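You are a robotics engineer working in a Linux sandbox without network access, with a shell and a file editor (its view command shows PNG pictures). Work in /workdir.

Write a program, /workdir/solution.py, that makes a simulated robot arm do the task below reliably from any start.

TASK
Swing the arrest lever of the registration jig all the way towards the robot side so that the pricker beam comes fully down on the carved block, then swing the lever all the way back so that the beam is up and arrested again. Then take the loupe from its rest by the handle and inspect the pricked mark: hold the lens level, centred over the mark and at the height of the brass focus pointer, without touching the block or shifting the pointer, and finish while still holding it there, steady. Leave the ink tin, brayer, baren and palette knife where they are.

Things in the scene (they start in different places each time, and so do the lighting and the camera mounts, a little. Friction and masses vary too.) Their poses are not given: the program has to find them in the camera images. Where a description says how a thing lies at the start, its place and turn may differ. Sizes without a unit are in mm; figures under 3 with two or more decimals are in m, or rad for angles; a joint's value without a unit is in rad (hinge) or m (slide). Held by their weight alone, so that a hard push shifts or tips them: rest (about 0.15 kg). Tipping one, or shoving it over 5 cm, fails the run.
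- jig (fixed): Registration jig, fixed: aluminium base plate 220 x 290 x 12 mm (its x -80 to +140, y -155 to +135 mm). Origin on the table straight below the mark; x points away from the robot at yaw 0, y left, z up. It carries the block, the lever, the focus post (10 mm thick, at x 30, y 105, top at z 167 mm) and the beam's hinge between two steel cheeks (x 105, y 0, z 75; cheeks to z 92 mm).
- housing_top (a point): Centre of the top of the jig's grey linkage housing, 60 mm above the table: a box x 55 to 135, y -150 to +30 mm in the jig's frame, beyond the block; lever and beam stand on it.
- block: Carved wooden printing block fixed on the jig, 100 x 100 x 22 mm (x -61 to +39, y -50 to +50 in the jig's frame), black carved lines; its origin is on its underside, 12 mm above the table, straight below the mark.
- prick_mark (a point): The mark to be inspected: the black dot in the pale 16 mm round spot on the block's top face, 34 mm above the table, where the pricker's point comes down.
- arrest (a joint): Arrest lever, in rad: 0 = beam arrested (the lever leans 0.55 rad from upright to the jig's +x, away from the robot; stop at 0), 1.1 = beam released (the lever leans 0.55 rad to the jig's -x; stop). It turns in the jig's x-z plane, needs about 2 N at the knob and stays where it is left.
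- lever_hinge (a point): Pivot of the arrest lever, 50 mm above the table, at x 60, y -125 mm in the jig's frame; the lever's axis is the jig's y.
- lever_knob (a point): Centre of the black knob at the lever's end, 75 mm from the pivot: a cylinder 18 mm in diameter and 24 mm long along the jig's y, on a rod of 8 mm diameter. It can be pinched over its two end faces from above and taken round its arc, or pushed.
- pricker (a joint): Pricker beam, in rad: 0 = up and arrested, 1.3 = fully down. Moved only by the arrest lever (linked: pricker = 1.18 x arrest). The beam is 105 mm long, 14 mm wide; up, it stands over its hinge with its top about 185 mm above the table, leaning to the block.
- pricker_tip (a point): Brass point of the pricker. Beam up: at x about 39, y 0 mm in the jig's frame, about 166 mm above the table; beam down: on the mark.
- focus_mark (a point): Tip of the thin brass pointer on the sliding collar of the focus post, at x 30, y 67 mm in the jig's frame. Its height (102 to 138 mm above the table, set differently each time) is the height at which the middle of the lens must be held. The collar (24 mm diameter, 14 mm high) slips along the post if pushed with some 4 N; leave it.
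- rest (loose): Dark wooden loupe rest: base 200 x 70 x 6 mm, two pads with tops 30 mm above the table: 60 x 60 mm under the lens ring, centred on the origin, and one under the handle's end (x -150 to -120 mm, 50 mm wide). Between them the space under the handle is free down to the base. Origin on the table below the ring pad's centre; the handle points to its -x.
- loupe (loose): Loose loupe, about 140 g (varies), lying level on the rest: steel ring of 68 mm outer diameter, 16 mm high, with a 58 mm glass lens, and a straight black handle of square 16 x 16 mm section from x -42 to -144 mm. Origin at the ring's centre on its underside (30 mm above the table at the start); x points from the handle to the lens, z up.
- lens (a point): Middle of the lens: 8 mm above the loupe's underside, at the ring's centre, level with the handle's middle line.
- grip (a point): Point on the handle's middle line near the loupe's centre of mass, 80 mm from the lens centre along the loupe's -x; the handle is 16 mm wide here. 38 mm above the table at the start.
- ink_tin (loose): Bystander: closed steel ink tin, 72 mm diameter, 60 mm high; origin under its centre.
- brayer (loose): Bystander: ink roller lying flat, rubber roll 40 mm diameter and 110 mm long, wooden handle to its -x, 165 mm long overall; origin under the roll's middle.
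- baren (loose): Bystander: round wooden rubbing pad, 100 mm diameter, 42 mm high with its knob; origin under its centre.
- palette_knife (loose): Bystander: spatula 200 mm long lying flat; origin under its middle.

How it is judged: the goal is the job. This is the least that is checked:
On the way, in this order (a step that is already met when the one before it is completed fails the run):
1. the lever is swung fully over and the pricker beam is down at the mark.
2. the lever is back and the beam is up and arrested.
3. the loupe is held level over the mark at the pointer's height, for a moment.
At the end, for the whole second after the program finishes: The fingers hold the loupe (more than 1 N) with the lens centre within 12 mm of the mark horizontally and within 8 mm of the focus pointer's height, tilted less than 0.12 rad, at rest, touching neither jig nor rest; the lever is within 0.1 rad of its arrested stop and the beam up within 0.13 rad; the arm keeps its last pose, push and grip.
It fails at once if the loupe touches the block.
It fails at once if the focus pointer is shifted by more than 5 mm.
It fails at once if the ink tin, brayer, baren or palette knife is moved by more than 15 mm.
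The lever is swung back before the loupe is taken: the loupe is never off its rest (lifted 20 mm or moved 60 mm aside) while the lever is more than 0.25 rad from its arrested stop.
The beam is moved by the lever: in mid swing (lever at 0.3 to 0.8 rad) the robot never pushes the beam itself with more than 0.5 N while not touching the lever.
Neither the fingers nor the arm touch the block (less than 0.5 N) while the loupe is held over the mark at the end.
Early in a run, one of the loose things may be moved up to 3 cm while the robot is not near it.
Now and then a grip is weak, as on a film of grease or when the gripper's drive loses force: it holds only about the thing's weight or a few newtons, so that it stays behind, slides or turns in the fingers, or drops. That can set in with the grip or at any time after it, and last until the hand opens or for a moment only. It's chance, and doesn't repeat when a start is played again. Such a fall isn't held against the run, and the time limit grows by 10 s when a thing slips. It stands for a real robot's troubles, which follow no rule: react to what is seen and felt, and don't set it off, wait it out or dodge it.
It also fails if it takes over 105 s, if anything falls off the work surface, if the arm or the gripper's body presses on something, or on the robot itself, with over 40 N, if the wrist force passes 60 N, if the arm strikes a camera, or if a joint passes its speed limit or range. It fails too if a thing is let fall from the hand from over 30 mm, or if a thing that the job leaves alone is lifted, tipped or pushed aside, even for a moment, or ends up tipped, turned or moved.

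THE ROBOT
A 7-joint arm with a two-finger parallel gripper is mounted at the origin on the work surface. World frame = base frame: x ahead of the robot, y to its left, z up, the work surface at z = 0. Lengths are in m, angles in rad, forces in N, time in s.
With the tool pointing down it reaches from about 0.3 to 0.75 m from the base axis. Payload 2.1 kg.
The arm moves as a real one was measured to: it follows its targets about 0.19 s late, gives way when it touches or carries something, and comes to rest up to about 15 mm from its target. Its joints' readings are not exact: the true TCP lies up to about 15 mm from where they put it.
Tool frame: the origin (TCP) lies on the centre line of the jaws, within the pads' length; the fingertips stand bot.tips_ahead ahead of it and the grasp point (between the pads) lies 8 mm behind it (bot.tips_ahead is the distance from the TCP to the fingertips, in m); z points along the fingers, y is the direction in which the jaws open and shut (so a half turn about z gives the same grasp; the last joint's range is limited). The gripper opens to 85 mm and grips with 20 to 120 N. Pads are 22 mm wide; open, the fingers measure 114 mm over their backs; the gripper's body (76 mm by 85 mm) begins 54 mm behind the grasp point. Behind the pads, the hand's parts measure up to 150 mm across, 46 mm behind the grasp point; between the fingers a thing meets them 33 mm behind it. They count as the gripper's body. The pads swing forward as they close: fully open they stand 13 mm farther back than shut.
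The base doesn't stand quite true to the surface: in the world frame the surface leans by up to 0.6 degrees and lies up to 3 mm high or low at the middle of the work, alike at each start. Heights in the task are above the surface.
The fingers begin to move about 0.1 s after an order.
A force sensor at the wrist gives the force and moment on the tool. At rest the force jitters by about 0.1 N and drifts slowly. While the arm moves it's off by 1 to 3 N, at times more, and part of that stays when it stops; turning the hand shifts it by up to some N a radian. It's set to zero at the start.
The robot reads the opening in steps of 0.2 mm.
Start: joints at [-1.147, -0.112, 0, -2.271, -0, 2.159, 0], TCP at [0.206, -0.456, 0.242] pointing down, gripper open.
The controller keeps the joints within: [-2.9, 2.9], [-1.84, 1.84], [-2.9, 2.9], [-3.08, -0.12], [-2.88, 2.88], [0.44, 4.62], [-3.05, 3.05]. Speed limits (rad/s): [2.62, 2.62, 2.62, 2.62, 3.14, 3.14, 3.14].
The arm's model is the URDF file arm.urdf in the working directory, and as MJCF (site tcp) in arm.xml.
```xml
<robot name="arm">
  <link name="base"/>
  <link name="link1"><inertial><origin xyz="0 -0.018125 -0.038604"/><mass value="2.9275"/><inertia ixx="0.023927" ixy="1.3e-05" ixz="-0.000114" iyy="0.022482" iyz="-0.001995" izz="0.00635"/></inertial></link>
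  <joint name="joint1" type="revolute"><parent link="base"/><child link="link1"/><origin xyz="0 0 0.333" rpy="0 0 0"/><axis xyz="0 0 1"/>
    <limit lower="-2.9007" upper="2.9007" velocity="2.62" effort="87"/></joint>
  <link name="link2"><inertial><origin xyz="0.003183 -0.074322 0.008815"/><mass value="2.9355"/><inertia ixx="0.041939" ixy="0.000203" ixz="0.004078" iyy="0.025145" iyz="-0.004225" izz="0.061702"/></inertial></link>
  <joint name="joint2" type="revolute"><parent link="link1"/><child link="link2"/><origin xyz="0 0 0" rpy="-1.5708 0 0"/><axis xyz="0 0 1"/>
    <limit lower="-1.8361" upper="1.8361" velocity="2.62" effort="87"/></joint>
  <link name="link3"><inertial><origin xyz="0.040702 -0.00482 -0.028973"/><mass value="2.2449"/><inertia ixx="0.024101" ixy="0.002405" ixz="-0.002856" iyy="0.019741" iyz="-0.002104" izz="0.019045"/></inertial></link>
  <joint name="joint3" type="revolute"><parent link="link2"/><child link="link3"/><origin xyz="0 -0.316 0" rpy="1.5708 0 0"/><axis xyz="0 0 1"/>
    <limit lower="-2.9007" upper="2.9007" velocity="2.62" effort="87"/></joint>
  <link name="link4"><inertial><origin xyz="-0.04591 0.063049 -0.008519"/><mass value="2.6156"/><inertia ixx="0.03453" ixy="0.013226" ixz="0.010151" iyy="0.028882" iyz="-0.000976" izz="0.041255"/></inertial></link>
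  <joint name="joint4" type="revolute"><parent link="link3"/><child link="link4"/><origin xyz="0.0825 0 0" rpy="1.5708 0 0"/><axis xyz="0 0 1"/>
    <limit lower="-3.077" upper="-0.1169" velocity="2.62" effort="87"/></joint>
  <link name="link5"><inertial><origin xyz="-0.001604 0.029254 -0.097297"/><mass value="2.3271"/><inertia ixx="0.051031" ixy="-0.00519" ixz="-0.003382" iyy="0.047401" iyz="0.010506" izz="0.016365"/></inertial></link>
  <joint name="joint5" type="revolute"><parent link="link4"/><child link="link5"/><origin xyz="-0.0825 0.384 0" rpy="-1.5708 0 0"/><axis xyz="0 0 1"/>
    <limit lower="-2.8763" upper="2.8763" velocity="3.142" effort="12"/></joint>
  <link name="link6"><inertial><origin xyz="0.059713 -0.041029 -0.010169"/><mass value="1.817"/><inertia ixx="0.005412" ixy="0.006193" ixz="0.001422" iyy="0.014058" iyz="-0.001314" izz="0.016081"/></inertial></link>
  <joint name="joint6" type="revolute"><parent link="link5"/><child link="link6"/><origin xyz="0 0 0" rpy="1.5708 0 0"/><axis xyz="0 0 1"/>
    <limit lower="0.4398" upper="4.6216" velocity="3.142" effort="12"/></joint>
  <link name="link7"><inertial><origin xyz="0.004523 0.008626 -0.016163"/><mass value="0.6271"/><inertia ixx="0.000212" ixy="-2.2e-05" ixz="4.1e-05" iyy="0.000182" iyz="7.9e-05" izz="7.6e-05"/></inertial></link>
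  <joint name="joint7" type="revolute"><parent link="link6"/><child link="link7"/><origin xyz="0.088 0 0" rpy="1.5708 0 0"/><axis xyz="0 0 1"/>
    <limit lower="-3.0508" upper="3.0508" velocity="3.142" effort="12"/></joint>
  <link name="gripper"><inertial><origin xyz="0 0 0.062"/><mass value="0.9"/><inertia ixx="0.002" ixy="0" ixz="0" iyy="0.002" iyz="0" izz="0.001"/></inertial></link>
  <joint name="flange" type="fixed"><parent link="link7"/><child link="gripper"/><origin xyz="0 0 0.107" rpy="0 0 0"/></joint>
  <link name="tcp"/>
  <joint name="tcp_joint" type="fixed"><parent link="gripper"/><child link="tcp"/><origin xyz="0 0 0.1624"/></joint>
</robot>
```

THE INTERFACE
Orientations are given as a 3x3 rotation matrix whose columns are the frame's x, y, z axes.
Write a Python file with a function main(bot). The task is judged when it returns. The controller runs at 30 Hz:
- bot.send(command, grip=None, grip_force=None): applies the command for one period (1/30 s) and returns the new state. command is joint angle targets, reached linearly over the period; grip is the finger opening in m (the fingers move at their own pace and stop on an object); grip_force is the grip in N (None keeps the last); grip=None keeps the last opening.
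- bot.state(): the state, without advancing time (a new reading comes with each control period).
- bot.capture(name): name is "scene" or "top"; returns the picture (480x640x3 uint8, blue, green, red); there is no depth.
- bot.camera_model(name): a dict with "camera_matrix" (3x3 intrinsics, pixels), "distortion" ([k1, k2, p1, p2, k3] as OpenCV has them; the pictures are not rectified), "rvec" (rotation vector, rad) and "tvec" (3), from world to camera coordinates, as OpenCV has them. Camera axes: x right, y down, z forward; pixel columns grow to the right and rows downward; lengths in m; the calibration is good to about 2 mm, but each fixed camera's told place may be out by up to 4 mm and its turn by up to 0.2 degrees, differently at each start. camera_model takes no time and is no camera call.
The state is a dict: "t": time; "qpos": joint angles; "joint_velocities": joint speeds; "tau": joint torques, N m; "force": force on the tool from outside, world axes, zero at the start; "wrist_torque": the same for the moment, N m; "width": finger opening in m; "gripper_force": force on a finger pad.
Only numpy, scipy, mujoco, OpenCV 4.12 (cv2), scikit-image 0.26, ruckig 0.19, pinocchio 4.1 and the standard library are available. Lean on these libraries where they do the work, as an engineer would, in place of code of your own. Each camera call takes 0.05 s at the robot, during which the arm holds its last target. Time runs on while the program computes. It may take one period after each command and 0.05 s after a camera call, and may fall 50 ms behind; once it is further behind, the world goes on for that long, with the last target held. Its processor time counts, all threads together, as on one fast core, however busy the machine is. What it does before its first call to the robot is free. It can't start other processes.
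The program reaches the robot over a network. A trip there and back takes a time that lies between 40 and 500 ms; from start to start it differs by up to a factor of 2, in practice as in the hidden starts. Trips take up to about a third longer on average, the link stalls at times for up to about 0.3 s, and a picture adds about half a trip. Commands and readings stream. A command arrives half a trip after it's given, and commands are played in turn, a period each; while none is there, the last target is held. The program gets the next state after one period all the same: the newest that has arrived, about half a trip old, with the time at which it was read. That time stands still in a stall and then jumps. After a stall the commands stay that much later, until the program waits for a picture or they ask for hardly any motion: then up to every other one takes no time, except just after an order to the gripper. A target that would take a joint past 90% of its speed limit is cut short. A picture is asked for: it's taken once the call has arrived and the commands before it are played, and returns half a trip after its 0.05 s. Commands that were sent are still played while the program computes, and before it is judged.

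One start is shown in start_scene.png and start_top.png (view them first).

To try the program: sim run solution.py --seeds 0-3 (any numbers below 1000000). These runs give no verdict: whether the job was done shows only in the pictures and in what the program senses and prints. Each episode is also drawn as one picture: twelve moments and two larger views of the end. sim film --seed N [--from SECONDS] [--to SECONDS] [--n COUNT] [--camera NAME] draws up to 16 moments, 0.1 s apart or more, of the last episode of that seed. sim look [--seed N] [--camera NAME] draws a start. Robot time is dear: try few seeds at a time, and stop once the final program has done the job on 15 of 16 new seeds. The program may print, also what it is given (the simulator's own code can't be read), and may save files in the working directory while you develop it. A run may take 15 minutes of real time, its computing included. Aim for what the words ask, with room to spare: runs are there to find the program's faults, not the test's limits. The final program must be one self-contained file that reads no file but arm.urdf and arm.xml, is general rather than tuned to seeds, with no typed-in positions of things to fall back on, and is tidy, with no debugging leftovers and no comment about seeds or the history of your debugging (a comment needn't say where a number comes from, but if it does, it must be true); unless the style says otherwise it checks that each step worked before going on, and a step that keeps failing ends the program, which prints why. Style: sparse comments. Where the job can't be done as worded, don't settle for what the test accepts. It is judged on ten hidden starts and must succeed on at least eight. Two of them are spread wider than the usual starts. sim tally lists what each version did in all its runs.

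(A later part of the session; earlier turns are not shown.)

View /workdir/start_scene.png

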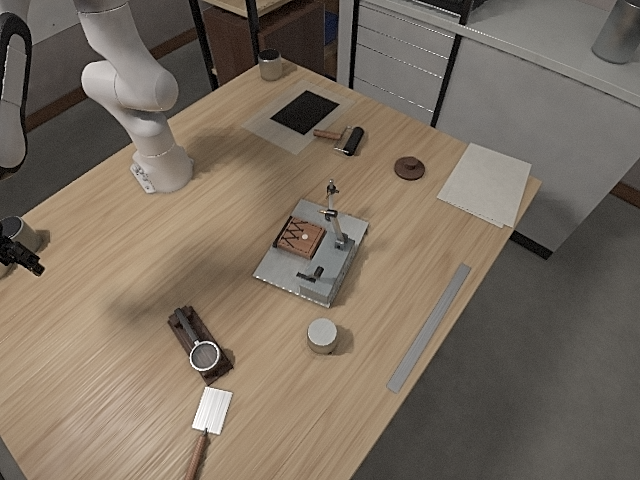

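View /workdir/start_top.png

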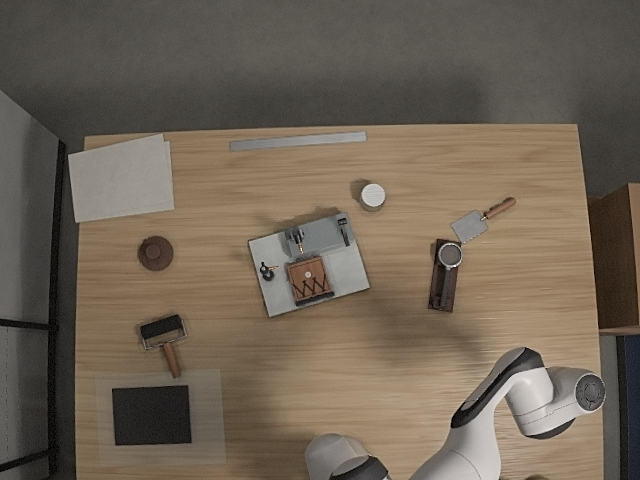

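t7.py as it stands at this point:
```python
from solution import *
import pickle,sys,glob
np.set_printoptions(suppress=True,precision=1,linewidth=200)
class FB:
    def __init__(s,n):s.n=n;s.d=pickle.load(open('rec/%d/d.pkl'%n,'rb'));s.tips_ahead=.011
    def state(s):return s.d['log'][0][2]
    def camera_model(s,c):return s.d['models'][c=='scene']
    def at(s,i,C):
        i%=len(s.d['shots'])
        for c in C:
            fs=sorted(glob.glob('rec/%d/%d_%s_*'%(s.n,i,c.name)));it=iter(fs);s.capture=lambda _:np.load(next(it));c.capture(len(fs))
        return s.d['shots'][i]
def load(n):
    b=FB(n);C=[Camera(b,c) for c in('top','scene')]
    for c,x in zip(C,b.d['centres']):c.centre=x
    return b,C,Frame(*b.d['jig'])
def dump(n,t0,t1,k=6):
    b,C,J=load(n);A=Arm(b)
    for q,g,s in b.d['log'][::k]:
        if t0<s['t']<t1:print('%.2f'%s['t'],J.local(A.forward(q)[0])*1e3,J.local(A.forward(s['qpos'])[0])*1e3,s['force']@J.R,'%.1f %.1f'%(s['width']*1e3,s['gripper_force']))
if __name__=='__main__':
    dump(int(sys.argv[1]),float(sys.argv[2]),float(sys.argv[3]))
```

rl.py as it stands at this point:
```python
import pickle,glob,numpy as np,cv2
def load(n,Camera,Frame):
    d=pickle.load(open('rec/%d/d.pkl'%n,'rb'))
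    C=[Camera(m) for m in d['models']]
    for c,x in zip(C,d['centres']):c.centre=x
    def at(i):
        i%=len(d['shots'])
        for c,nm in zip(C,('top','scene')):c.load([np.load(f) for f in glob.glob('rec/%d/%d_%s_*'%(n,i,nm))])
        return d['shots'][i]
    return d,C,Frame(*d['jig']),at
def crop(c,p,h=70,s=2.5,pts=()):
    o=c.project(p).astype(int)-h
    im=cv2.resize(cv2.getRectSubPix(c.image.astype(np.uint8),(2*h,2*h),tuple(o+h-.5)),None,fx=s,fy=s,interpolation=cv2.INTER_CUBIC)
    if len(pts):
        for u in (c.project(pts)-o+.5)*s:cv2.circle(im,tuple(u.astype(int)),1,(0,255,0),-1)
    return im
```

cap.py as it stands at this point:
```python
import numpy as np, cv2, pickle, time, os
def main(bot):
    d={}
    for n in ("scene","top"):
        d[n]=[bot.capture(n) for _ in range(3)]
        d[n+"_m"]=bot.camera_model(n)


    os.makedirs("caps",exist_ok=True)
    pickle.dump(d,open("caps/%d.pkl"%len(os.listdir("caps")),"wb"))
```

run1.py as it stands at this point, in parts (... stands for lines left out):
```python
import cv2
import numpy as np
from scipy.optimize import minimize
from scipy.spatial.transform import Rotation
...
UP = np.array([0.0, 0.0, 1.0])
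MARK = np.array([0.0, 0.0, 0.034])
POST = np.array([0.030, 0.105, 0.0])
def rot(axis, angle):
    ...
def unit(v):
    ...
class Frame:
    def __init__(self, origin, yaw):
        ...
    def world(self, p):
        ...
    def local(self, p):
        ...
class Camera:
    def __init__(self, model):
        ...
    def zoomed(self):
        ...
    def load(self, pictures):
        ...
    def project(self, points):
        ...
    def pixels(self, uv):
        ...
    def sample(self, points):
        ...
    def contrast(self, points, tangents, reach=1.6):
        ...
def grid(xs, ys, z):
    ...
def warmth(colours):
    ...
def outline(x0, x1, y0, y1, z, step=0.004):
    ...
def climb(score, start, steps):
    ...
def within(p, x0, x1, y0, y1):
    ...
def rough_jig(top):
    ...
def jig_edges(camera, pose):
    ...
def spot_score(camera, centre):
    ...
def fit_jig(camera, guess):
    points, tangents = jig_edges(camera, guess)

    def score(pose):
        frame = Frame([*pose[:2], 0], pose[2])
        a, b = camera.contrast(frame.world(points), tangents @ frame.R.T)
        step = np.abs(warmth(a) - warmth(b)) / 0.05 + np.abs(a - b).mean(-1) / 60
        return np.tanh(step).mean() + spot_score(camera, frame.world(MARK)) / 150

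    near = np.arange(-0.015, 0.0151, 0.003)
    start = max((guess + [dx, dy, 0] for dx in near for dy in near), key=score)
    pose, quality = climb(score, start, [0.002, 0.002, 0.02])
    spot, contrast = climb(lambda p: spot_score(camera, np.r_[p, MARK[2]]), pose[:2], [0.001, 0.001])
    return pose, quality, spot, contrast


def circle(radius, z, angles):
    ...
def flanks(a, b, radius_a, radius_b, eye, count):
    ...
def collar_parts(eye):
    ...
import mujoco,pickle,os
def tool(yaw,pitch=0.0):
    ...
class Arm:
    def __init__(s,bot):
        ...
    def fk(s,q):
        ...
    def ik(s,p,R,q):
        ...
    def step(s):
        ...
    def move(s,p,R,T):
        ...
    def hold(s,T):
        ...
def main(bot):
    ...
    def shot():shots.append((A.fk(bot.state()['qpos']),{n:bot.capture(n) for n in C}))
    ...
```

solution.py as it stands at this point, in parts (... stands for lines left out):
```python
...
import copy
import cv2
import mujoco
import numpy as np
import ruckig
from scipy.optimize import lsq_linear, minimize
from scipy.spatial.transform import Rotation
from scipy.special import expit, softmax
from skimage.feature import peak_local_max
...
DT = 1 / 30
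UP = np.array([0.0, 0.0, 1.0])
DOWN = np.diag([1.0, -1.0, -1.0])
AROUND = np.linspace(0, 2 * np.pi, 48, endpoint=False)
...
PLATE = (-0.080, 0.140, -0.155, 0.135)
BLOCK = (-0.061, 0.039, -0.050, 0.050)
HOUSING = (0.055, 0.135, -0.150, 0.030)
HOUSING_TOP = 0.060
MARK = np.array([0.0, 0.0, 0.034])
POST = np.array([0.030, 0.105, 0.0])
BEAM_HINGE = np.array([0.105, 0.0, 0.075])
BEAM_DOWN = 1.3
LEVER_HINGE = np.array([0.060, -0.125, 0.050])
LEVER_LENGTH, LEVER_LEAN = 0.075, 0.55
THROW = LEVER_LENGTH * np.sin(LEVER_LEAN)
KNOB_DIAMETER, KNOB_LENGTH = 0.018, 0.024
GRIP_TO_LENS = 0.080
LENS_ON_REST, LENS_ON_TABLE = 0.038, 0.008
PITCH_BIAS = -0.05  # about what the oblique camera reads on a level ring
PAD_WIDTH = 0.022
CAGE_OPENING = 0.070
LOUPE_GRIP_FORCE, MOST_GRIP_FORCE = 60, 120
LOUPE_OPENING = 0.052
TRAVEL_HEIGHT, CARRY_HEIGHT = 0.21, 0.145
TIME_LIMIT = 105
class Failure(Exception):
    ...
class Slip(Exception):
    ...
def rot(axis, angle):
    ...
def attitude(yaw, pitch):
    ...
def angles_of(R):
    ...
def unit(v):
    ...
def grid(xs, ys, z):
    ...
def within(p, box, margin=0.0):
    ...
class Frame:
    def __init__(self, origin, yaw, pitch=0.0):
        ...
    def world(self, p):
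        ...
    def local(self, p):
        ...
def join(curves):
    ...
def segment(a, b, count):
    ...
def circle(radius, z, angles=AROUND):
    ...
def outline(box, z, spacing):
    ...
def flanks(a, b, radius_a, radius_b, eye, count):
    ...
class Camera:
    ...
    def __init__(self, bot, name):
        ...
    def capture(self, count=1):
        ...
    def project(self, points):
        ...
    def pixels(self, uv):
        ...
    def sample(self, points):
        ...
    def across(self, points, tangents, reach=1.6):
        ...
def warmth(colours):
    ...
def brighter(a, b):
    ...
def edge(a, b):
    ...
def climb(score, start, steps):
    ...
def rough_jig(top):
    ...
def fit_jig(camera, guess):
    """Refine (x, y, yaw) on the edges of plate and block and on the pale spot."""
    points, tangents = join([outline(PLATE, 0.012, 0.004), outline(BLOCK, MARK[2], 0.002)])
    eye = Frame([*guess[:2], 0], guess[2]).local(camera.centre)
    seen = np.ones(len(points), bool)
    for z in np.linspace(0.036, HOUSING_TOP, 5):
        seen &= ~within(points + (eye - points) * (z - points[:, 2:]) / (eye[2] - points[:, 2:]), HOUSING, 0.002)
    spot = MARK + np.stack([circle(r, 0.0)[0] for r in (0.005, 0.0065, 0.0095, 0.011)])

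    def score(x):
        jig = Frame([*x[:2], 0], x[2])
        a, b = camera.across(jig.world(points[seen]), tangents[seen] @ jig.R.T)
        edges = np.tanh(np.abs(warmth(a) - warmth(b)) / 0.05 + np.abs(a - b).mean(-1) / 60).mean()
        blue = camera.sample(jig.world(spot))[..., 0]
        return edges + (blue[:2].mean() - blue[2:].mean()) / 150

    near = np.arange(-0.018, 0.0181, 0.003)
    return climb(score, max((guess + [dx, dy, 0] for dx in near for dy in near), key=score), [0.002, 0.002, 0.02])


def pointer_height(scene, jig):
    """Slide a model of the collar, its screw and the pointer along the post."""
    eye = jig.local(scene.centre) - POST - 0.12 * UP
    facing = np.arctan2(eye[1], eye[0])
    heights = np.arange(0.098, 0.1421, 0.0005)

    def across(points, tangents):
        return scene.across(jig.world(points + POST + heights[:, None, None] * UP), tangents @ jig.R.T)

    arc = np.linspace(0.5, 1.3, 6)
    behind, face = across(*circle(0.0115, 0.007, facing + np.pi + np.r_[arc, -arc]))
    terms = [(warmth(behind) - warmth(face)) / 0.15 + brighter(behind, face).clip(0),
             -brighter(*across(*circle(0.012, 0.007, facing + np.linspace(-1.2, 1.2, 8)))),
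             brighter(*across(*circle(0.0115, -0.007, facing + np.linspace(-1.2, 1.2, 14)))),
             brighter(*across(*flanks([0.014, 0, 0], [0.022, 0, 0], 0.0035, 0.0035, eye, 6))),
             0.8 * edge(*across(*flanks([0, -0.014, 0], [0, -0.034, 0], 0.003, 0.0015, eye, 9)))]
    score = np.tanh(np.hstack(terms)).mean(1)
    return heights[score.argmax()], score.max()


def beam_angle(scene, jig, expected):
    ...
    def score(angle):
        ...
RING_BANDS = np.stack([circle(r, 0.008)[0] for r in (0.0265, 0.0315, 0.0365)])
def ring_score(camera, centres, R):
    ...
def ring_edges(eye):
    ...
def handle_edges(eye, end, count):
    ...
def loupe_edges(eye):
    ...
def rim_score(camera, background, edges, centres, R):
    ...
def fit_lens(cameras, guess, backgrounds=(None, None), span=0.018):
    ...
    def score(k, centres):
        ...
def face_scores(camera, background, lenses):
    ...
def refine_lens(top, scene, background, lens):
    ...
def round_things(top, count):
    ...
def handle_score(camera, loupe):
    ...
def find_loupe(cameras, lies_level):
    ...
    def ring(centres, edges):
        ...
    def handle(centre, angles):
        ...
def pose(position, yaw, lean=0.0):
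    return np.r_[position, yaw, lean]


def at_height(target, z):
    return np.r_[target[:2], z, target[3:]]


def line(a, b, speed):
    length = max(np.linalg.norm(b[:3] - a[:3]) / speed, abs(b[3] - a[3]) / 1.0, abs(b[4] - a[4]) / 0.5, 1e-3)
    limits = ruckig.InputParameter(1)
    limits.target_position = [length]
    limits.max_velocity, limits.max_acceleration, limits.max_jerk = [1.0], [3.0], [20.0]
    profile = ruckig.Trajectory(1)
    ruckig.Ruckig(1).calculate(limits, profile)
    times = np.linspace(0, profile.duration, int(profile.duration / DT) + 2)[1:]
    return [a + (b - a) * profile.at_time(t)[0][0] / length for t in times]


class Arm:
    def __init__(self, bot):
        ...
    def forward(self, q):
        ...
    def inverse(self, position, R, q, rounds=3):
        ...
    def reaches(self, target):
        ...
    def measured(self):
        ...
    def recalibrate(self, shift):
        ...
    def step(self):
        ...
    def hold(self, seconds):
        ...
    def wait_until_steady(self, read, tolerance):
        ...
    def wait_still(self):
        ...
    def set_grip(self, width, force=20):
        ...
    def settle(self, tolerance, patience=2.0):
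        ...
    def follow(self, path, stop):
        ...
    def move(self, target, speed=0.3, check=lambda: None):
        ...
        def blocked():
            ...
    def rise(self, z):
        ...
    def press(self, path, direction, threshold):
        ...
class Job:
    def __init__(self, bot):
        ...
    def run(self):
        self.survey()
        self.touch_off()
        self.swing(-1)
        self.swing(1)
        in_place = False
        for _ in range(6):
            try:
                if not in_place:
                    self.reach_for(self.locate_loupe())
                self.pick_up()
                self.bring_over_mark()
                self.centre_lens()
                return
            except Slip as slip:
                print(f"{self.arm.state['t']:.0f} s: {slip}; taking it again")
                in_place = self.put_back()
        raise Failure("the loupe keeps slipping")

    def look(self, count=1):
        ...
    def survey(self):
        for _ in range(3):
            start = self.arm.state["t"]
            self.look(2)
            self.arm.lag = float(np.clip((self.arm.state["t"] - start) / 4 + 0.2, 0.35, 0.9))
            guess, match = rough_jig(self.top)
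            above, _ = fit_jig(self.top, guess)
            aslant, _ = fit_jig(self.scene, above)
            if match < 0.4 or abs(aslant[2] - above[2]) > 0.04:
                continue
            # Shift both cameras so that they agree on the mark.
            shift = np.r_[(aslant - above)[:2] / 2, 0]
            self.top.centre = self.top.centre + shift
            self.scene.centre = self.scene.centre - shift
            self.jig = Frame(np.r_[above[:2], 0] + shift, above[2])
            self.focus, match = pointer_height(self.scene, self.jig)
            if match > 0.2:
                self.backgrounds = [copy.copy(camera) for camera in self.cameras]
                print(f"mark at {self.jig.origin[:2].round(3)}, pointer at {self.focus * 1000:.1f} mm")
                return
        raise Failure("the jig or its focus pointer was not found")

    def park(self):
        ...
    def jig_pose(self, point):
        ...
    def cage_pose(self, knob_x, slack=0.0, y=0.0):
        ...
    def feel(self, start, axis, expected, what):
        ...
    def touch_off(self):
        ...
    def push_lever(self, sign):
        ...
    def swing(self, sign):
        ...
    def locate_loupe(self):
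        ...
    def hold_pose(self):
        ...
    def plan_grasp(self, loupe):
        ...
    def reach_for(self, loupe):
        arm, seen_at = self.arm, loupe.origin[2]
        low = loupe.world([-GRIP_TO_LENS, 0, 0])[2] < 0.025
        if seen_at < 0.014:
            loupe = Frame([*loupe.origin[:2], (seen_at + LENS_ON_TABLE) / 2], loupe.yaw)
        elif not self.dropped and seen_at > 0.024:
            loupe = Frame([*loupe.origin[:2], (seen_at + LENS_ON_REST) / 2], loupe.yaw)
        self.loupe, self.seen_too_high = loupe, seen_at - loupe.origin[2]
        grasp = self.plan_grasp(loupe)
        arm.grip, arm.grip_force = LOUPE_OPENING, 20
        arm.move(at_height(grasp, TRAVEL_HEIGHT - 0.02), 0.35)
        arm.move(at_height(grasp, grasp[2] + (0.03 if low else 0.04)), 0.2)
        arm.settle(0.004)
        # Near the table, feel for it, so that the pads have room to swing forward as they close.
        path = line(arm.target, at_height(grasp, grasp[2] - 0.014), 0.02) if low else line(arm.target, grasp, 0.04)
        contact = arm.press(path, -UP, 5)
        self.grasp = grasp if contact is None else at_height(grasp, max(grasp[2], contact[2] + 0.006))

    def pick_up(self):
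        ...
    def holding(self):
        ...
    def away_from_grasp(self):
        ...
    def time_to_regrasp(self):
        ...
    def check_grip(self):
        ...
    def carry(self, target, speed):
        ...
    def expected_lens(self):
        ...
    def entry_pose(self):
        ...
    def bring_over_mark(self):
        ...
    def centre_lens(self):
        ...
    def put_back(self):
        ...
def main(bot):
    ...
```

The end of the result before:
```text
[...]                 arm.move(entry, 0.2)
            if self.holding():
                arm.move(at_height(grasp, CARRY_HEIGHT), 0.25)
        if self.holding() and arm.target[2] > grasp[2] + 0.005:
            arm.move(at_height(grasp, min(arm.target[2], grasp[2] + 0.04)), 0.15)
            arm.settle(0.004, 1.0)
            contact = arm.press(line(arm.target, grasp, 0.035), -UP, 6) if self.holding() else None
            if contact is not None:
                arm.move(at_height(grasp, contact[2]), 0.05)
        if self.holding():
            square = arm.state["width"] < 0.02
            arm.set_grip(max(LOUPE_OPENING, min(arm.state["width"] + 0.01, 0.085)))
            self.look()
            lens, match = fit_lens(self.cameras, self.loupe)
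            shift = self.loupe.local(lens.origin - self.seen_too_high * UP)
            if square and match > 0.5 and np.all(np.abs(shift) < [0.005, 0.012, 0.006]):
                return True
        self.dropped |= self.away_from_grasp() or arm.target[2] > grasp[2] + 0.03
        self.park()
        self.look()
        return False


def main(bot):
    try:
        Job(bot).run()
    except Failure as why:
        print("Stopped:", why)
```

```bash
cd /workdir; python - <<'E'
s=open('solution.py').read()
def rep(a,b):
    global s
    assert s.count(a)==1,(s.count(a),a)
    s=s.replace(a,b)
def between(a,b,new):
    global s
    i=s.index(a);j=s.index(b,i);s=s[:i]+new+s[j:]
rep("def line(a, b, speed):\n",'def path_between(a, b, speed):\n    """Poses, one per period; long moves swing round the base instead of cutting in towards it."""\n')
rep("    return [a + (b - a) * profile.at_time(t)[0][0] / length for t in times]\n","""    share = np.array([profile.at_time(t)[0][0] / length for t in times])
    poses = a + share[:, None] * (b - a)
    start, end = complex(*a[:2]), complex(*b[:2])
    swing = start * (end / start) ** share
    poses[:, 0], poses[:, 1] = swing.real, swing.imag
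    return list(poses)
""")
rep("""        path = line(arm.target, at_height(grasp, grasp[2] - 0.014), 0.02) if low else line(arm.target, grasp, 0.04)
        contact = arm.press(path, -UP, 5)
""","""        end, speed = (at_height(grasp, grasp[2] - 0.014), 0.02) if low else (grasp, 0.04)
        contact = arm.press(path_between(arm.target, end, speed), -UP, 5)
""")
s=s.replace("(line(","(path_between(")
between("    def swing","    # Loupe",'''    def see_beam(self, goal):
        self.look()
        angle = beam_angle(self.scene, self.jig, goal)
        print(f"{self.arm.state['t']:.0f} s: beam seen at {angle:.2f} rad")
        return angle, abs(angle - goal) < 0.13

    def cage_from_above(self, beam):
        arm = self.arm
        cage = self.cage_pose(LEVER_LENGTH * np.sin(LEVER_LEAN * (1 - 2 * beam / BEAM_DOWN)))
        arm.move(at_height(cage, TRAVEL_HEIGHT), 0.35)
        arm.move(at_height(cage, 0.155))
        arm.settle(0.003)
        arm.move(cage, 0.05)
        arm.wait_still()

    def release_beam(self):
        for _ in range(3):
            stopped = self.push_lever(-1)
            if stopped and self.see_beam(BEAM_DOWN)[1]:
                return
            self.park()
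            angle, down = self.see_beam(BEAM_DOWN)
            self.cage_from_above(angle)
            if stopped and down:
                return
        raise Failure("the beam does not come down")

    def arrest_beam(self):
        for _ in range(3):
            stopped = self.push_lever(1)
            self.park()
            angle, up = self.see_beam(0.0)
            if stopped and up:
                return
            self.cage_from_above(angle)
        raise Failure("the lever does not go back to its stop")

''')
rep("        self.swing(-1)\n        self.swing(1)\n","        self.release_beam()\n        self.arrest_beam()\n")
rep("    return heights[score.argmax()], score.max()","    return np.clip(heights[score.argmax()], 0.102, 0.138), score.max()")
rep("""    return climb(score, max((guess + [dx, dy, 0] for dx in near for dy in near), key=score), [0.002, 0.002, 0.02])""","""    start = max((guess + [dx, dy, 0] for dx in near for dy in near), key=score)
    return climb(score, start, [0.002, 0.002, 0.02])[0]""")
rep("above, _ = fit_jig","above = fit_jig");rep("aslant, _ = fit_jig","aslant = fit_jig")
open('solution.py','w').write(s)
E
sed -i 's/in line(/in path_between(/' t15.py; OMP_NUM_THREADS=1 python t15.py | cut -c1-150; python - <<'E'
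from t7 import *
from rl import crop
r=[]
for n in (0,2,5,6,7,8,9,10,11,12,15,1):
    b,C,J=load(n);b.at(0,C);h,m=pointer_height(C[1],J);print(n,h,round(m,2),end=' | ');e=J.local(C[1].centre)-POST;f=np.arctan2(e[1],e[0])
    P=np.vstack([circle(.012,.007)[0][::2],circle(.012,-.007,f+np.linspace(-1.5,1.5,10))[0],np.linspace([0,-.012,0],[0,-.038,0],6),np.linspace([.012,0,0],[.024,0,0],3)])+POST+h*UP
    P=np.vstack([P,circle(.005,.167)[0][::4]+POST])
    r.append(crop(C[1],J.world(POST+(h+.008)*UP),32,7,J.world(P)))
cv2.imwrite('z.png',np.vstack([np.hstack(r[i:i+4]) for i in(0,4,8)]))
E
```

View /workdir/z.png

```text
(0.62, 0.0, 0) 0.0 0.0 0.34/0.0/1mm/0.00 0.34/0.0/3mm/0.00 0.34/0.0/0mm/0.00 0.34/0.0/0mm/0.00 0.34/0.0/0mm/0.00 v 1.80 q4 -2.85 step 0.5ms plan 0.00s
(0.61, 0.22, 0.4) 0.0 7.6 0.34/0.0/0mm/0.00 0.34/0.0/0mm/0.00 0.34/0.0/0mm/0.00 0.34/0.0/0mm/0.00 0.34/0.0/0mm/0.00 v 1.80 q4 -2.85 step 0.3ms plan 0.
(0.6, -0.08, -0.45) 0.0 0.0 0.34/0.0/7mm/0.00 0.34/0.0/0mm/0.00 0.34/0.0/0mm/0.00 0.34/0.0/7mm/0.00 0.34/0.0/0mm/0.00 v 1.80 q4 -2.85 step 0.3ms plan 
(0.37, 0, 0) 0.0 0.0 0.06/0.8/0mm/0.00 0.06/0.8/0mm/0.00 0.06/0.8/0mm/0.00 0.06/0.8/0mm/0.00 0.06/0.8/0mm/0.00 v 1.49 q4 -2.97 step 0.3ms plan 0.03s
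(0.37, 0.05, 0.4) 0.0 0.0 0.00/0.4/0mm/0.00 0.00/0.4/0mm/0.00 0.00/0.4/0mm/0.00 0.00/0.4/0mm/0.00 0.00/0.4/0mm/0.00 v 1.39 q4 -2.96 step 0.3ms plan 0.
(0.36, 0.25, -0.4) 0.0 0.0 0.34/0.0/42mm/0.07 0.34/0.0/6mm/0.01 0.34/0.0/6mm/0.01 0.34/0.0/6mm/0.01 0.34/0.0/6mm/0.02 v 1.80 q4 -3.03 step 0.3ms plan 
(0.39, -0.05, -0.4) 0.0 0.0 0.00/0.0/0mm/0.00 0.00/0.0/0mm/0.00 0.00/0.0/0mm/0.00 0.00/0.0/0mm/0.00 0.00/0.0/0mm/0.00 v 1.49 q4 -2.95 step 0.3ms plan 
(0.39, 0.15, -0.4) 0.0 0.0 0.34/0.0/44mm/0.11 0.34/0.0/15mm/0.07 0.34/0.0/15mm/0.07 0.34/0.0/15mm/0.07 0.34/0.0/15mm/0.07 v 1.80 q4 -3.03 step 0.3ms p
(0.42, 0.1, -0.3) 0.0 0.0 0.34/0.0/27mm/0.05 0.34/0.0/8mm/0.05 0.34/0.0/8mm/0.05 0.34/0.0/8mm/0.05 0.34/0.0/8mm/0.05 v 1.80 q4 -3.03 step 0.3ms plan 0
(0.397, 0.161, -0.07) 0.0 0.0 0.20/0.0/0mm/0.00 0.20/0.0/0mm/0.00 0.20/0.0/0mm/0.00 0.20/0.0/0mm/0.00 0.20/0.0/0mm/0.00 v 1.80 q4 -2.98 step 0.3ms pla
0 0.11250000000000002 0.59 | 2 0.12500000000000003 0.47 | 5 0.11850000000000002 0.39 | 6 0.13400000000000004 0.41 | 7 0.11800000000000002 0.48 | 8 0.12200000000000003 0.58 | 9 0.12200000000000003 0.5 | 10 0.102 0.52 | 11 0.13050000000000003 0.5 | 12 0.12550000000000003 0.47 | 15 0.11900000000000002 0.3 | 1 0.12450000000000003 0.52 |
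```

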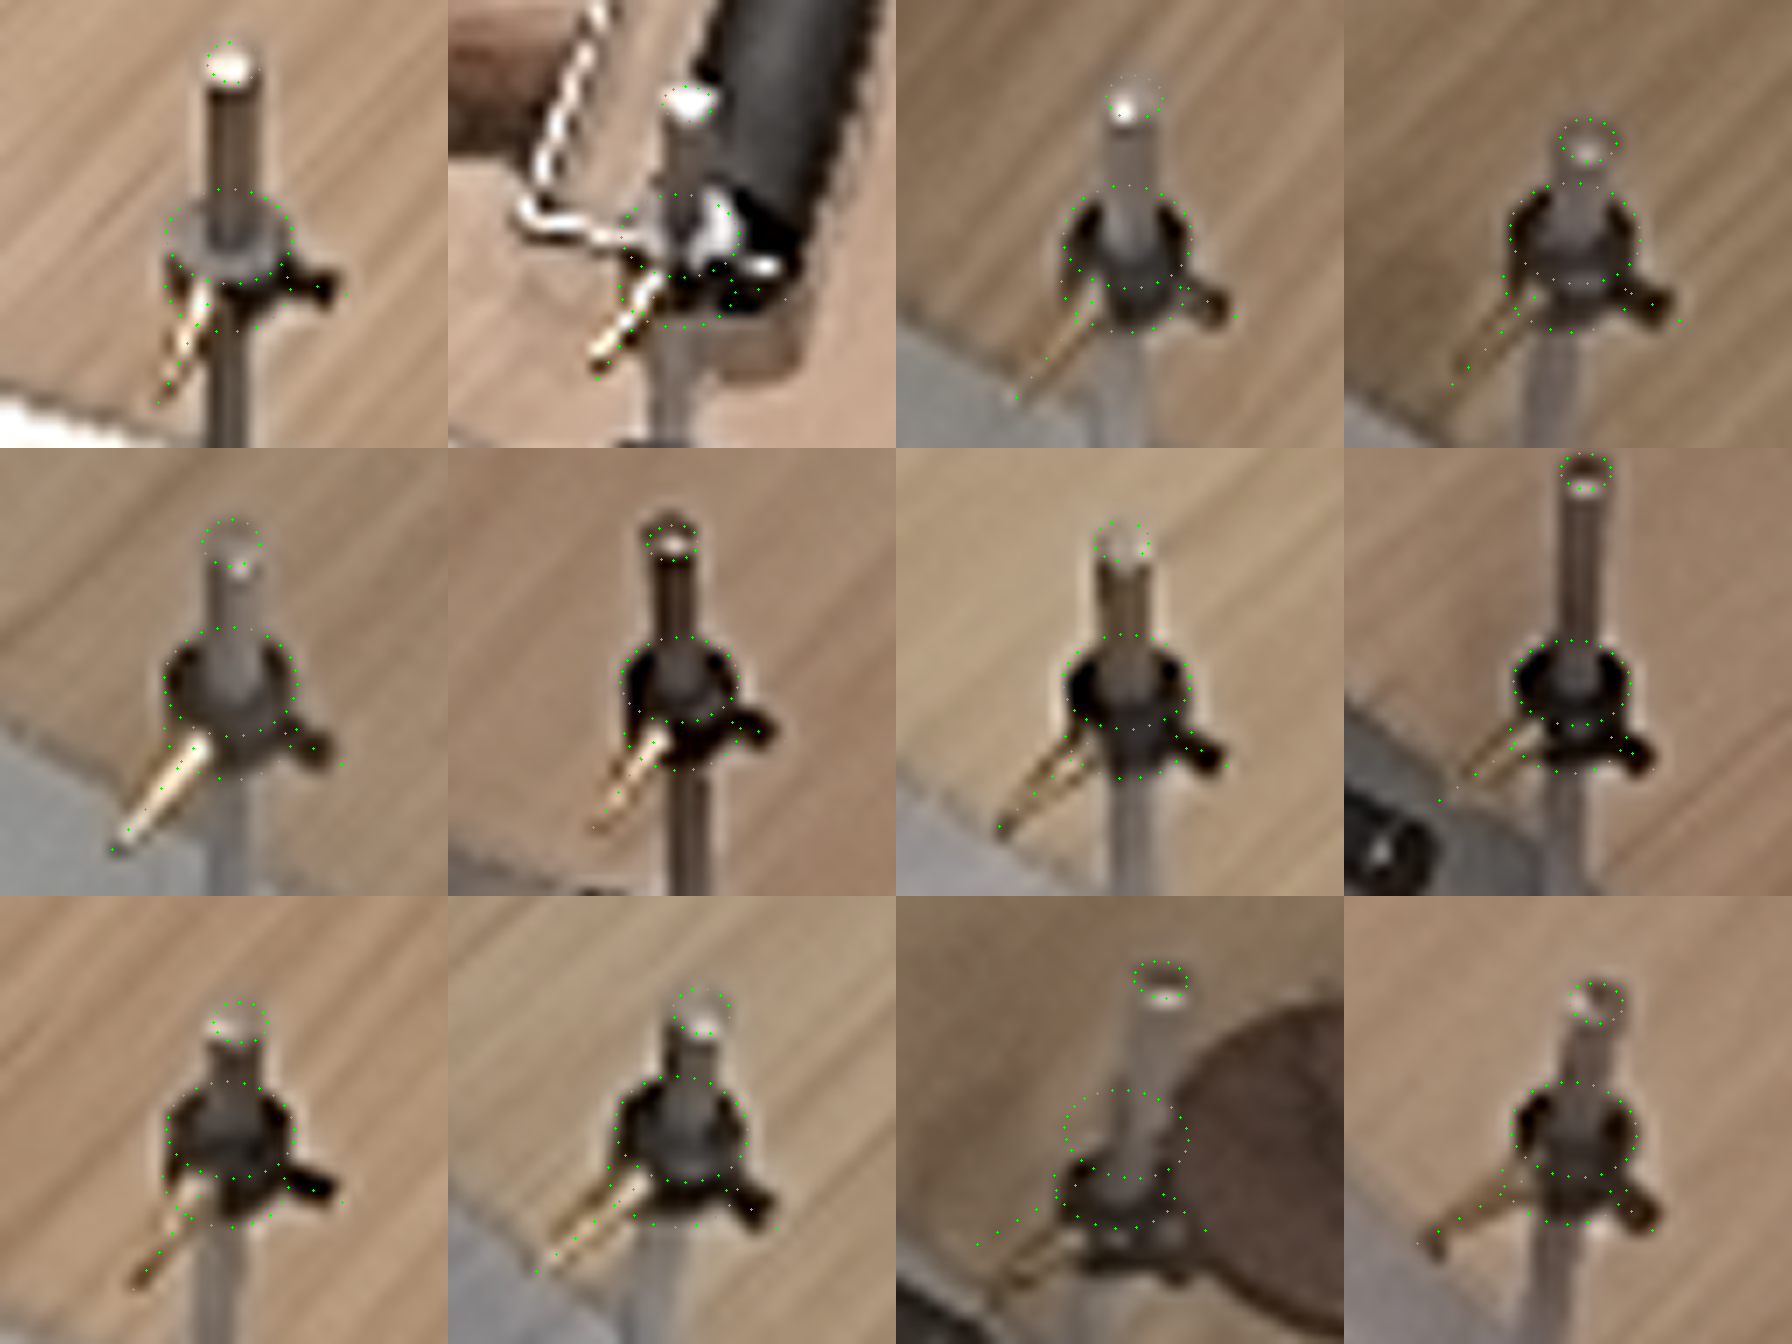

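```bash
cd /workdir; cat > cap.py <<'E'
import pickle, os, hashlib
def main(bot):
    d={}
    for n in ("top","scene"):
        d[n]=[bot.capture(n) for _ in range(2)]
        d[n+"_m"]=bot.camera_model(n)
    k=hashlib.md5(d['top_m']['tvec'].tobytes()).hexdigest()[:6]
    pickle.dump(d,open("caps2/%s.pkl"%k,"wb"));print(k)
E
mkdir -p caps2; sim run cap.py --seeds 100-135 | grep -c ran; cat > t16.py <<'E'
from t7 import *
from rl import crop
class CB:
    def __init__(s,f):s.d=pickle.load(open(f,'rb'));s.k=0
    def camera_model(s,n):return s.d[n+'_m']
    def capture(s,n):s.k+=1;return s.d[n][s.k%2]
def all_starts():
    for f in sorted(glob.glob('caps/*'))+sorted(glob.glob('caps2/*')):
        b=CB(f);C=[Camera(b,n) for n in('top','scene')]
        for c in C:c.capture(2)
        g,m=rough_jig(C[0]);a=fit_jig(C[0],g);bb=fit_jig(C[1],a);sh=np.r_[(bb-a)[:2]/2,0];C[0].centre+=sh;C[1].centre-=sh
        assert m>.55 and abs(bb[2]-a[2])<.02,(f,m,a,bb)
        yield f[-10:-4],C,Frame(np.r_[a[:2],0]+sh,a[2])
    for n in (5,6,7,8,9,10,11,12,15):
        b,C,J=load(n);b.at(0,C);yield 'rec%d'%n,C,J
if __name__=='__main__':
    out=[]
    for k,C,J in all_starts():
        l,m=find_loupe(C,True);print(k,J.origin[:2].round(2).tolist(),'%.2f'%J.yaw,'| loupe',(l.origin*1e3).round(),'%.2f m %.2f'%(l.yaw,m),'beam %.2f'%beam_angle(C[1],J,0))
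        for c in C:c.bot=None;c.maps=None;c.image=c.image.astype(np.uint8)
        out.append((k,C,J))
    pickle.dump(out,open('/tmp/starts.pkl','wb'))
E
OMP_NUM_THREADS=1 python t16.py
```

```text
36
caps/0 [0.49, 0.18] -0.22 | loupe [ 473. -408.   33.] 0.18 m 0.68 beam 0.03
caps/1 [0.51, 0.06] 0.27 | loupe [ 556. -172.   37.] 0.24 m 0.73 beam 0.03
aps/10 [0.5, 0.06] -0.21 | loupe [ 450. -376.   34.] -0.54 m 0.62 beam 0.00
aps/11 [0.55, 0.04] -0.25 | loupe [ 608. -341.   38.] -0.55 m 0.67 beam 0.03
caps/2 [0.49, 0.1] -0.24 | loupe [ 607. -212.   36.] 0.06 m 0.74 beam 0.05
caps/3 [0.43, 0.16] 0.05 | loupe [ 480. -221.   36.] 0.42 m 0.71 beam 0.00
caps/4 [0.55, 0.16] -0.26 | loupe [ 536. -298.   31.] 0.60 m 0.67 beam 0.00
caps/5 [0.5, 0.22] -0.13 | loupe [ 525. -323.   29.] -0.68 m 0.73 beam 0.00
caps/6 [0.54, 0.21] -0.07 | loupe [ 527. -176.   39.] 0.21 m 0.59 beam 0.00
caps/7 [0.44, 0.09] 0.08 | loupe [ 520. -323.   37.] 0.08 m 0.68 beam 0.00
caps/8 [0.51, 0.22] 0.17 | loupe [ 483. -405.   36.] -0.68 m 0.73 beam 0.00
caps/9 [0.46, 0.21] 0.17 | loupe [ 631. -342.   30.] -0.88 m 0.79 beam 0.03
03ad6c [0.55, 0.15] 0.27 | loupe [ 547. -182.   37.] 0.22 m 0.71 beam 0.00
0e0d1b [0.55, 0.15] 0.17 | loupe [ 523. -204.   40.] -0.47 m 0.66 beam 0.00
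168554 [0.6, 0.13] -0.02 | loupe [ 433. -331.   33.] 0.13 m 0.79 beam 0.00
222b4e [0.45, 0.15] 0.05 | loupe [ 566. -208.   35.] -0.10 m 0.63 beam 0.00
28044b [0.52, 0.08] 0.17 | loupe [ 488. -367.   34.] -0.51 m 0.75 beam 0.00
2be4ad [0.51, 0.09] 0.05 | loupe [ 496. -303.   34.] 0.13 m 0.75 beam 0.00
2e11f0 [0.42, 0.09] 0.29 | loupe [ 594. -294.   34.] 0.34 m 0.68 beam 0.00
5b6364 [0.57, 0.13] 0.00 | loupe [ 540. -238.   32.] 0.19 m 0.63 beam 0.00
612c36 [0.51, 0.23] -0.08 | loupe [ 467. -393.   38.] -0.44 m 0.78 beam 0.00
7e5111 [0.48, 0.13] -0.18 | loupe [ 658. -189.   35.] 0.29 m 0.69 beam 0.00
839576 [0.58, 0.16] -0.21 | loupe [ 530. -270.   37.] -0.27 m 0.71 beam 0.00
8be933 [0.46, 0.02] -0.05 | loupe [ 470. -274.   38.] -0.04 m 0.67 beam 0.03
932dd8 [0.52, 0.17] 0.19 | loupe [ 394. -347.   37.] -0.58 m 0.75 beam 0.00
9b4e09 [0.46, 0.04] 0.09 | loupe [ 593. -358.   39.] 0.03 m 0.75 beam 0.00
9cd407 [0.41, 0.24] 0.29 | loupe [ 540. -112.   36.] 0.47 m 0.71 beam 0.00
ad1fff [0.53, 0.05] -0.10 | loupe [ 518. -353.   37.] -0.17 m 0.65 beam 0.00
b196f5 [0.44, 0.06] -0.28 | loupe [ 516. -373.   37.] -0.14 m 0.71 beam 0.08
b59041 [0.5, 0.11] -0.17 | loupe [ 511. -301.   36.] 0.17 m 0.63 beam 0.03
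b7a79f [0.49, 0.12] -0.07 | loupe [ 527. -337.   37.] 0.40 m 0.77 beam 0.00
baa442 [0.45, 0.15] 0.14 | loupe [ 401. -343.   36.] -0.45 m 0.76 beam 0.00
bb8262 [0.48, 0.18] 0.25 | loupe [ 609. -164.   36.] -0.21 m 0.66 beam 0.00
c0c247 [0.42, 0.22] -0.20 | loupe [ 598. -219.   35.] 0.38 m 0.69 beam 0.03
ce3bc3 [0.41, 0.15] -0.12 | loupe [ 489. -181.   36.] 0.39 m 0.72 beam 0.03
cf1a17 [0.45, -0.0] 0.22 | loupe [ 449. -310.   38.] 0.20 m 0.73 beam 0.00
d3b2f5 [0.59, 0.04] 0.27 | loupe [ 420. -425.   33.] -0.24 m 0.74 beam 0.00
d6bb52 [0.53, -0.04] 0.13 | loupe [ 613. -320.   34.] 0.03 m 0.74 beam 0.03
dcc24e [0.54, 0.17] -0.19 | loupe [ 605. -209.   37.] 0.13 m 0.65 beam 0.00
e02aeb [0.53, 0.02] 0.24 | loupe [ 504. -372.   38.] 0.10 m 0.71 beam 0.00
e7ef84 [0.56, 0.06] -0.27 | loupe [ 491. -241.   39.] -0.20 m 0.69 beam 0.00
eaf33b [0.56, 0.16] -0.05 | loupe [ 471. -396.   34.] 0.05 m 0.71 beam 0.03
ee32c7 [0.4, 0.13] 0.24 | loupe [ 535. -307.   34.] 0.32 m 0.78 beam 0.00
ef0544 [0.57, 0.07] -0.26 | loupe [ 635. -298.   41.] 0.19 m 0.79 beam 0.00
effa67 [0.57, 0.09] 0.06 | loupe [ 656. -254.   38.] -0.45 m 0.63 beam 0.00
f3a458 [0.5, 0.14] -0.08 | loupe [ 572. -394.   32.] -0.70 m 0.70 beam 0.00
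f467ee [0.55, 0.27] -0.17 | loupe [ 478. -167.   37.] 0.36 m 0.68 beam 0.00
fb7140 [0.57, 0.0] 0.09 | loupe [ 420. -386.   34.] -0.75 m 0.70 beam 0.00
rec5 [0.58, 0.03] 0.01 | loupe [ 529. -265.   39.] 0.41 m 0.57 beam 0.00
rec6 [0.54, 0.06] 0.08 | loupe [ 558. -292.   36.] 0.23 m 0.70 beam 0.00
rec7 [0.55, -0.03] 0.09 | loupe [ 556. -347.   37.] -0.38 m 0.71 beam 0.03
rec8 [0.43, 0.12] 0.13 | loupe [ 554. -269.   34.] -0.62 m 0.82 beam 0.00
rec9 [0.44, 0.04] 0.01 | loupe [ 633. -277.   39.] 0.45 m 0.77 beam 0.03
rec10 [0.4, 0.16] -0.08 | loupe [ 549. -188.   39.] -0.60 m 0.66 beam 0.03
rec11 [0.55, 0.08] 0.12 | loupe [ 433. -236.   35.] 0.18 m 0.56 beam 0.00
rec12 [0.59, 0.05] -0.06 | loupe [ 570. -177.   37.] 0.10 m 0.71 beam 0.03
rec15 [0.54, 0.27] -0.27 | loupe [ 425. -313.   40.] -0.39 m 0.70 beam 0.00
```

```bash
cd /workdir; cat > t17.py <<'E'
from t16 import *
S=pickle.load(open('/tmp/starts.pkl','rb'))
H=np.arange(0.096, 0.1441, 0.0005)
def terms(cam,jig):
    eye = jig.local(cam.centre) - POST - 0.12 * UP
    facing = np.arctan2(eye[1], eye[0])
    W=lambda p:jig.world(p + POST + H[:, None, None] * UP)
    across=lambda p,t:cam.across(W(p), t @ jig.R.T)
    arc = np.linspace(0.5, 1.3, 6);T={}
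    behind, face = across(*circle(0.0115, 0.007, facing + np.pi + np.r_[arc, -arc]))
    T['far']=(warmth(behind) - warmth(face)) / 0.15 + brighter(behind, face).clip(0)
    T['near']=-brighter(*across(*circle(0.012, 0.007, facing + np.linspace(-1.2, 1.2, 8))))
    T['low']=brighter(*across(*circle(0.0115, -0.007, facing + np.linspace(-1.2, 1.2, 14))))
    T['screw']=brighter(*across(*flanks([0.014, 0, 0], [0.022, 0, 0], 0.0035, 0.0035, eye, 6)))
    T['ptr']=0.8 * edge(*across(*flanks([0, -0.014, 0], [0, -0.034, 0], 0.003, 0.0015, eye, 9)))
    a=np.linspace(.8,2.2,6)
    body=cam.sample(W(np.vstack([circle(.0085,.007,facing+np.r_[a,-a])[0],circle(.012,-.002,facing+np.linspace(-1,1,6))[0]])))
    T['area']=(22-body[...,2]+body[...,0])/25
    br=cam.sample(W(np.linspace([0,-.015,0],[0,-.032,0],8)))
    T['brass']=(warmth(br)-.05)/.15
    return {k:np.tanh(v).sum(1) for k,v in T.items()}
def pk(v):
    i=v.argmax();o=[v[k] for k in range(len(v)) if v[k]>=v[max(k-1,0)] and v[k]>=v[min(k+1,len(v)-1)] and abs(k-i)>8]
    return H[i]*1e3,v[i]-(max(o) if o else v.min())
if __name__=='__main__':
  ims=[]
  for k,C,J in S:
    for c in C:c.image=c.image.astype(np.float32)
    t,s=(terms(c,J) for c in C)
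    old=sum(s[x] for x in('far','near','low','screw','ptr'));new=old+s['area'];top=t['far']+t['screw']+t['ptr']+t['brass']
    print(k,'y %.2f'%J.origin[1],*['%s %.1f (%4.1f)'%(n,*pk(v)) for n,v in(('old',old),('new',new),('top',top),('all',new+.5*top))],'%.0f'%(new+.5*top).max(),sep='  ')
E
python t17.py
```

```text
caps/0  y 0.18  old 130.0 (23.8)  new 130.0 (25.8)  top 125.5 (12.5)  all 130.0 (28.5)  47
caps/1  y 0.06  old 112.5 (21.8)  new 112.5 (29.2)  top 114.0 ( 0.1)  all 112.5 (31.5)  49
aps/10  y 0.06  old 122.5 (16.2)  new 122.5 (19.1)  top 116.0 (14.2)  all 122.5 (22.7)  42
aps/11  y 0.04  old 135.5 (13.9)  new 132.5 (16.6)  top 139.0 ( 0.2)  all 132.5 (17.0)  42
caps/2  y 0.10  old 122.0 (28.1)  new 122.0 (37.6)  top 117.0 ( 0.8)  all 122.0 (41.0)  61
caps/3  y 0.16  old 105.5 (10.2)  new 105.5 (20.7)  top 101.5 (23.4)  all 105.5 (24.9)  51
caps/4  y 0.16  old 125.0 (20.1)  new 125.0 (25.7)  top 120.0 ( 0.3)  all 125.0 (28.0)  45
caps/5  y 0.22  old 105.0 (30.5)  new 105.0 (38.1)  top 101.5 ( 0.3)  all 105.0 (45.6)  59
caps/6  y 0.21  old 138.0 (23.3)  new 138.0 (26.8)  top 140.0 (11.5)  all 138.0 (36.5)  41
caps/7  y 0.09  old 126.5 (16.8)  new 126.5 (23.0)  top 117.0 (11.4)  all 126.5 (25.7)  47
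caps/8  y 0.22  old 133.0 (18.1)  new 133.0 (20.0)  top 127.5 ( 0.7)  all 133.0 (21.6)  42
caps/9  y 0.21  old 124.5 (14.3)  new 124.5 (15.2)  top 128.0 ( 7.8)  all 125.0 (17.9)  47
03ad6c  y 0.15  old 120.5 (22.0)  new 120.5 (27.0)  top 121.5 (16.3)  all 120.5 (32.9)  51
0e0d1b  y 0.15  old 113.0 (12.5)  new 113.0 (20.9)  top 115.0 (23.2)  all 113.0 (25.3)  56
168554  y 0.13  old 139.5 (24.4)  new 139.5 (28.8)  top 138.5 ( 7.0)  all 139.5 (33.0)  59
222b4e  y 0.15  old 123.5 (13.6)  new 123.5 (21.2)  top 116.5 (11.0)  all 123.5 (23.6)  49
28044b  y 0.08  old 119.5 (20.1)  new 120.0 (26.8)  top 119.5 (15.1)  all 119.5 (31.5)  54
2be4ad  y 0.09  old 124.0 (26.9)  new 124.0 (31.9)  top 117.5 ( 1.4)  all 124.0 (32.1)  52
2e11f0  y 0.09  old 111.0 (24.0)  new 111.0 (26.4)  top 105.0 (17.7)  all 111.0 (26.7)  47
5b6364  y 0.13  old 116.5 (12.8)  new 116.5 (18.5)  top 115.0 (21.8)  all 116.5 (26.1)  48
612c36  y 0.23  old 110.0 ( 6.3)  new 109.5 (16.0)  top 110.0 ( 0.2)  all 109.5 (22.4)  48
7e5111  y 0.13  old 108.0 (20.8)  new 108.0 (32.4)  top 105.0 (21.9)  all 108.0 (37.6)  62
839576  y 0.16  old 128.0 (22.7)  new 128.0 (29.7)  top 125.0 ( 5.3)  all 128.0 (32.5)  59
8be933  y 0.02  old 104.0 ( 3.7)  new 104.0 ( 8.6)  top 103.5 (12.4)  all 104.0 (10.3)  41
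932dd8  y 0.17  old 103.0 ( 5.7)  new 103.0 ( 9.5)  top 96.0 ( 0.5)  all 103.0 (13.0)  35
9b4e09  y 0.04  old 122.0 (20.9)  new 122.0 (27.5)  top 120.5 ( 6.6)  all 122.0 (29.2)  56
9cd407  y 0.24  old 108.0 (17.8)  new 108.0 (15.9)  top 103.0 ( 0.1)  all 108.0 (20.0)  45
ad1fff  y 0.05  old 124.0 (22.7)  new 124.0 (25.9)  top 127.5 ( 2.3)  all 124.0 (26.0)  55
b196f5  y 0.06  old 104.5 (15.1)  new 105.5 (26.2)  top 99.5 (22.6)  all 104.5 (31.1)  53
b59041  y 0.11  old 131.5 (23.3)  new 131.5 (30.6)  top 130.0 (18.5)  all 131.5 (34.3)  52
b7a79f  y 0.12  old 110.5 (18.5)  new 113.0 (27.2)  top 110.5 ( 0.2)  all 113.0 (30.5)  47
baa442  y 0.15  old 117.5 (27.8)  new 118.0 (34.6)  top 111.5 ( 0.2)  all 117.5 (38.7)  61
bb8262  y 0.18  old 114.0 (14.6)  new 115.0 (13.1)  top 99.0 ( 3.7)  all 115.0 (15.8)  41
c0c247  y 0.22  old 104.5 (20.0)  new 104.5 (36.4)  top 103.5 (21.6)  all 104.5 (47.6)  57
ce3bc3  y 0.15  old 126.0 (16.1)  new 126.0 (24.0)  top 124.0 (18.7)  all 126.0 (27.3)  50
cf1a17  y -0.00  old 130.0 ( 3.6)  new 130.0 ( 3.2)  top 117.5 ( 0.4)  all 130.0 ( 3.4)  48
d3b2f5  y 0.04  old 131.0 (25.3)  new 131.0 (31.7)  top 120.0 ( 0.0)  all 131.0 (32.1)  53
d6bb52  y -0.04  old 123.0 (11.5)  new 123.5 (18.8)  top 125.5 (15.3)  all 123.5 (22.8)  49
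dcc24e  y 0.17  old 105.5 (20.4)  new 105.5 (23.5)  top 109.0 (22.1)  all 105.5 (24.0)  43
e02aeb  y 0.02  old 130.0 (29.3)  new 130.0 (35.3)  top 126.5 ( 9.9)  all 130.0 (36.9)  62
e7ef84  y 0.06  old 138.0 ( 7.1)  new 138.0 ( 6.9)  top 136.5 ( 7.5)  all 138.0 ( 7.2)  55
eaf33b  y 0.16  old 127.5 (23.8)  new 127.5 (28.5)  top 127.0 ( 2.5)  all 127.5 (29.8)  44
ee32c7  y 0.13  old 131.5 (22.8)  new 132.5 (31.0)  top 125.5 ( 8.7)  all 132.0 (33.8)  54
ef0544  y 0.07  old 129.0 (20.1)  new 129.0 (27.7)  top 122.0 (12.0)  all 129.0 (29.7)  48
effa67  y 0.09  old 119.0 (13.5)  new 119.0 (20.7)  top 117.5 ( 5.7)  all 119.0 (25.0)  49
f3a458  y 0.14  old 121.5 (15.7)  new 121.5 (18.4)  top 117.0 ( 9.5)  all 121.5 (20.4)  36
f467ee  y 0.27  old 122.5 ( 8.2)  new 122.5 (28.0)  top 119.0 (15.3)  all 122.5 (32.7)  48
fb7140  y 0.00  old 130.5 (16.6)  new 130.5 (22.4)  top 138.0 ( 0.2)  all 130.5 (24.0)  42
rec5  y 0.03  old 118.5 ( 9.9)  new 118.0 (16.0)  top 128.0 ( 0.4)  all 118.0 (17.3)  40
rec6  y 0.06  old 134.0 (16.1)  new 134.0 (21.1)  top 123.0 (11.4)  all 131.5 (15.9)  40
rec7  y -0.03  old 118.0 (20.5)  new 118.0 (22.6)  top 114.5 ( 8.8)  all 117.5 (24.2)  45
rec8  y 0.12  old 122.0 (18.5)  new 122.0 (27.4)  top 112.5 ( 9.1)  all 122.0 (29.9)  52
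rec9  y 0.04  old 122.0 (15.0)  new 120.5 (24.6)  top 123.5 ( 0.9)  all 120.5 (26.1)  51
rec10  y 0.16  old 100.0 (15.6)  new 100.5 (23.6)  top 100.5 (19.7)  all 100.5 (27.0)  51
rec11  y 0.08  old 130.5 (22.0)  new 130.5 (26.2)  top 127.0 ( 4.2)  all 130.5 (29.4)  46
rec12  y 0.05  old 125.5 (17.1)  new 125.5 (22.2)  top 117.0 ( 6.8)  all 125.5 (26.1)  46
rec15  y 0.27  old 119.0 ( 0.2)  new 101.5 ( 2.2)  top 104.5 (12.8)  all 101.5 ( 9.1)  35
```

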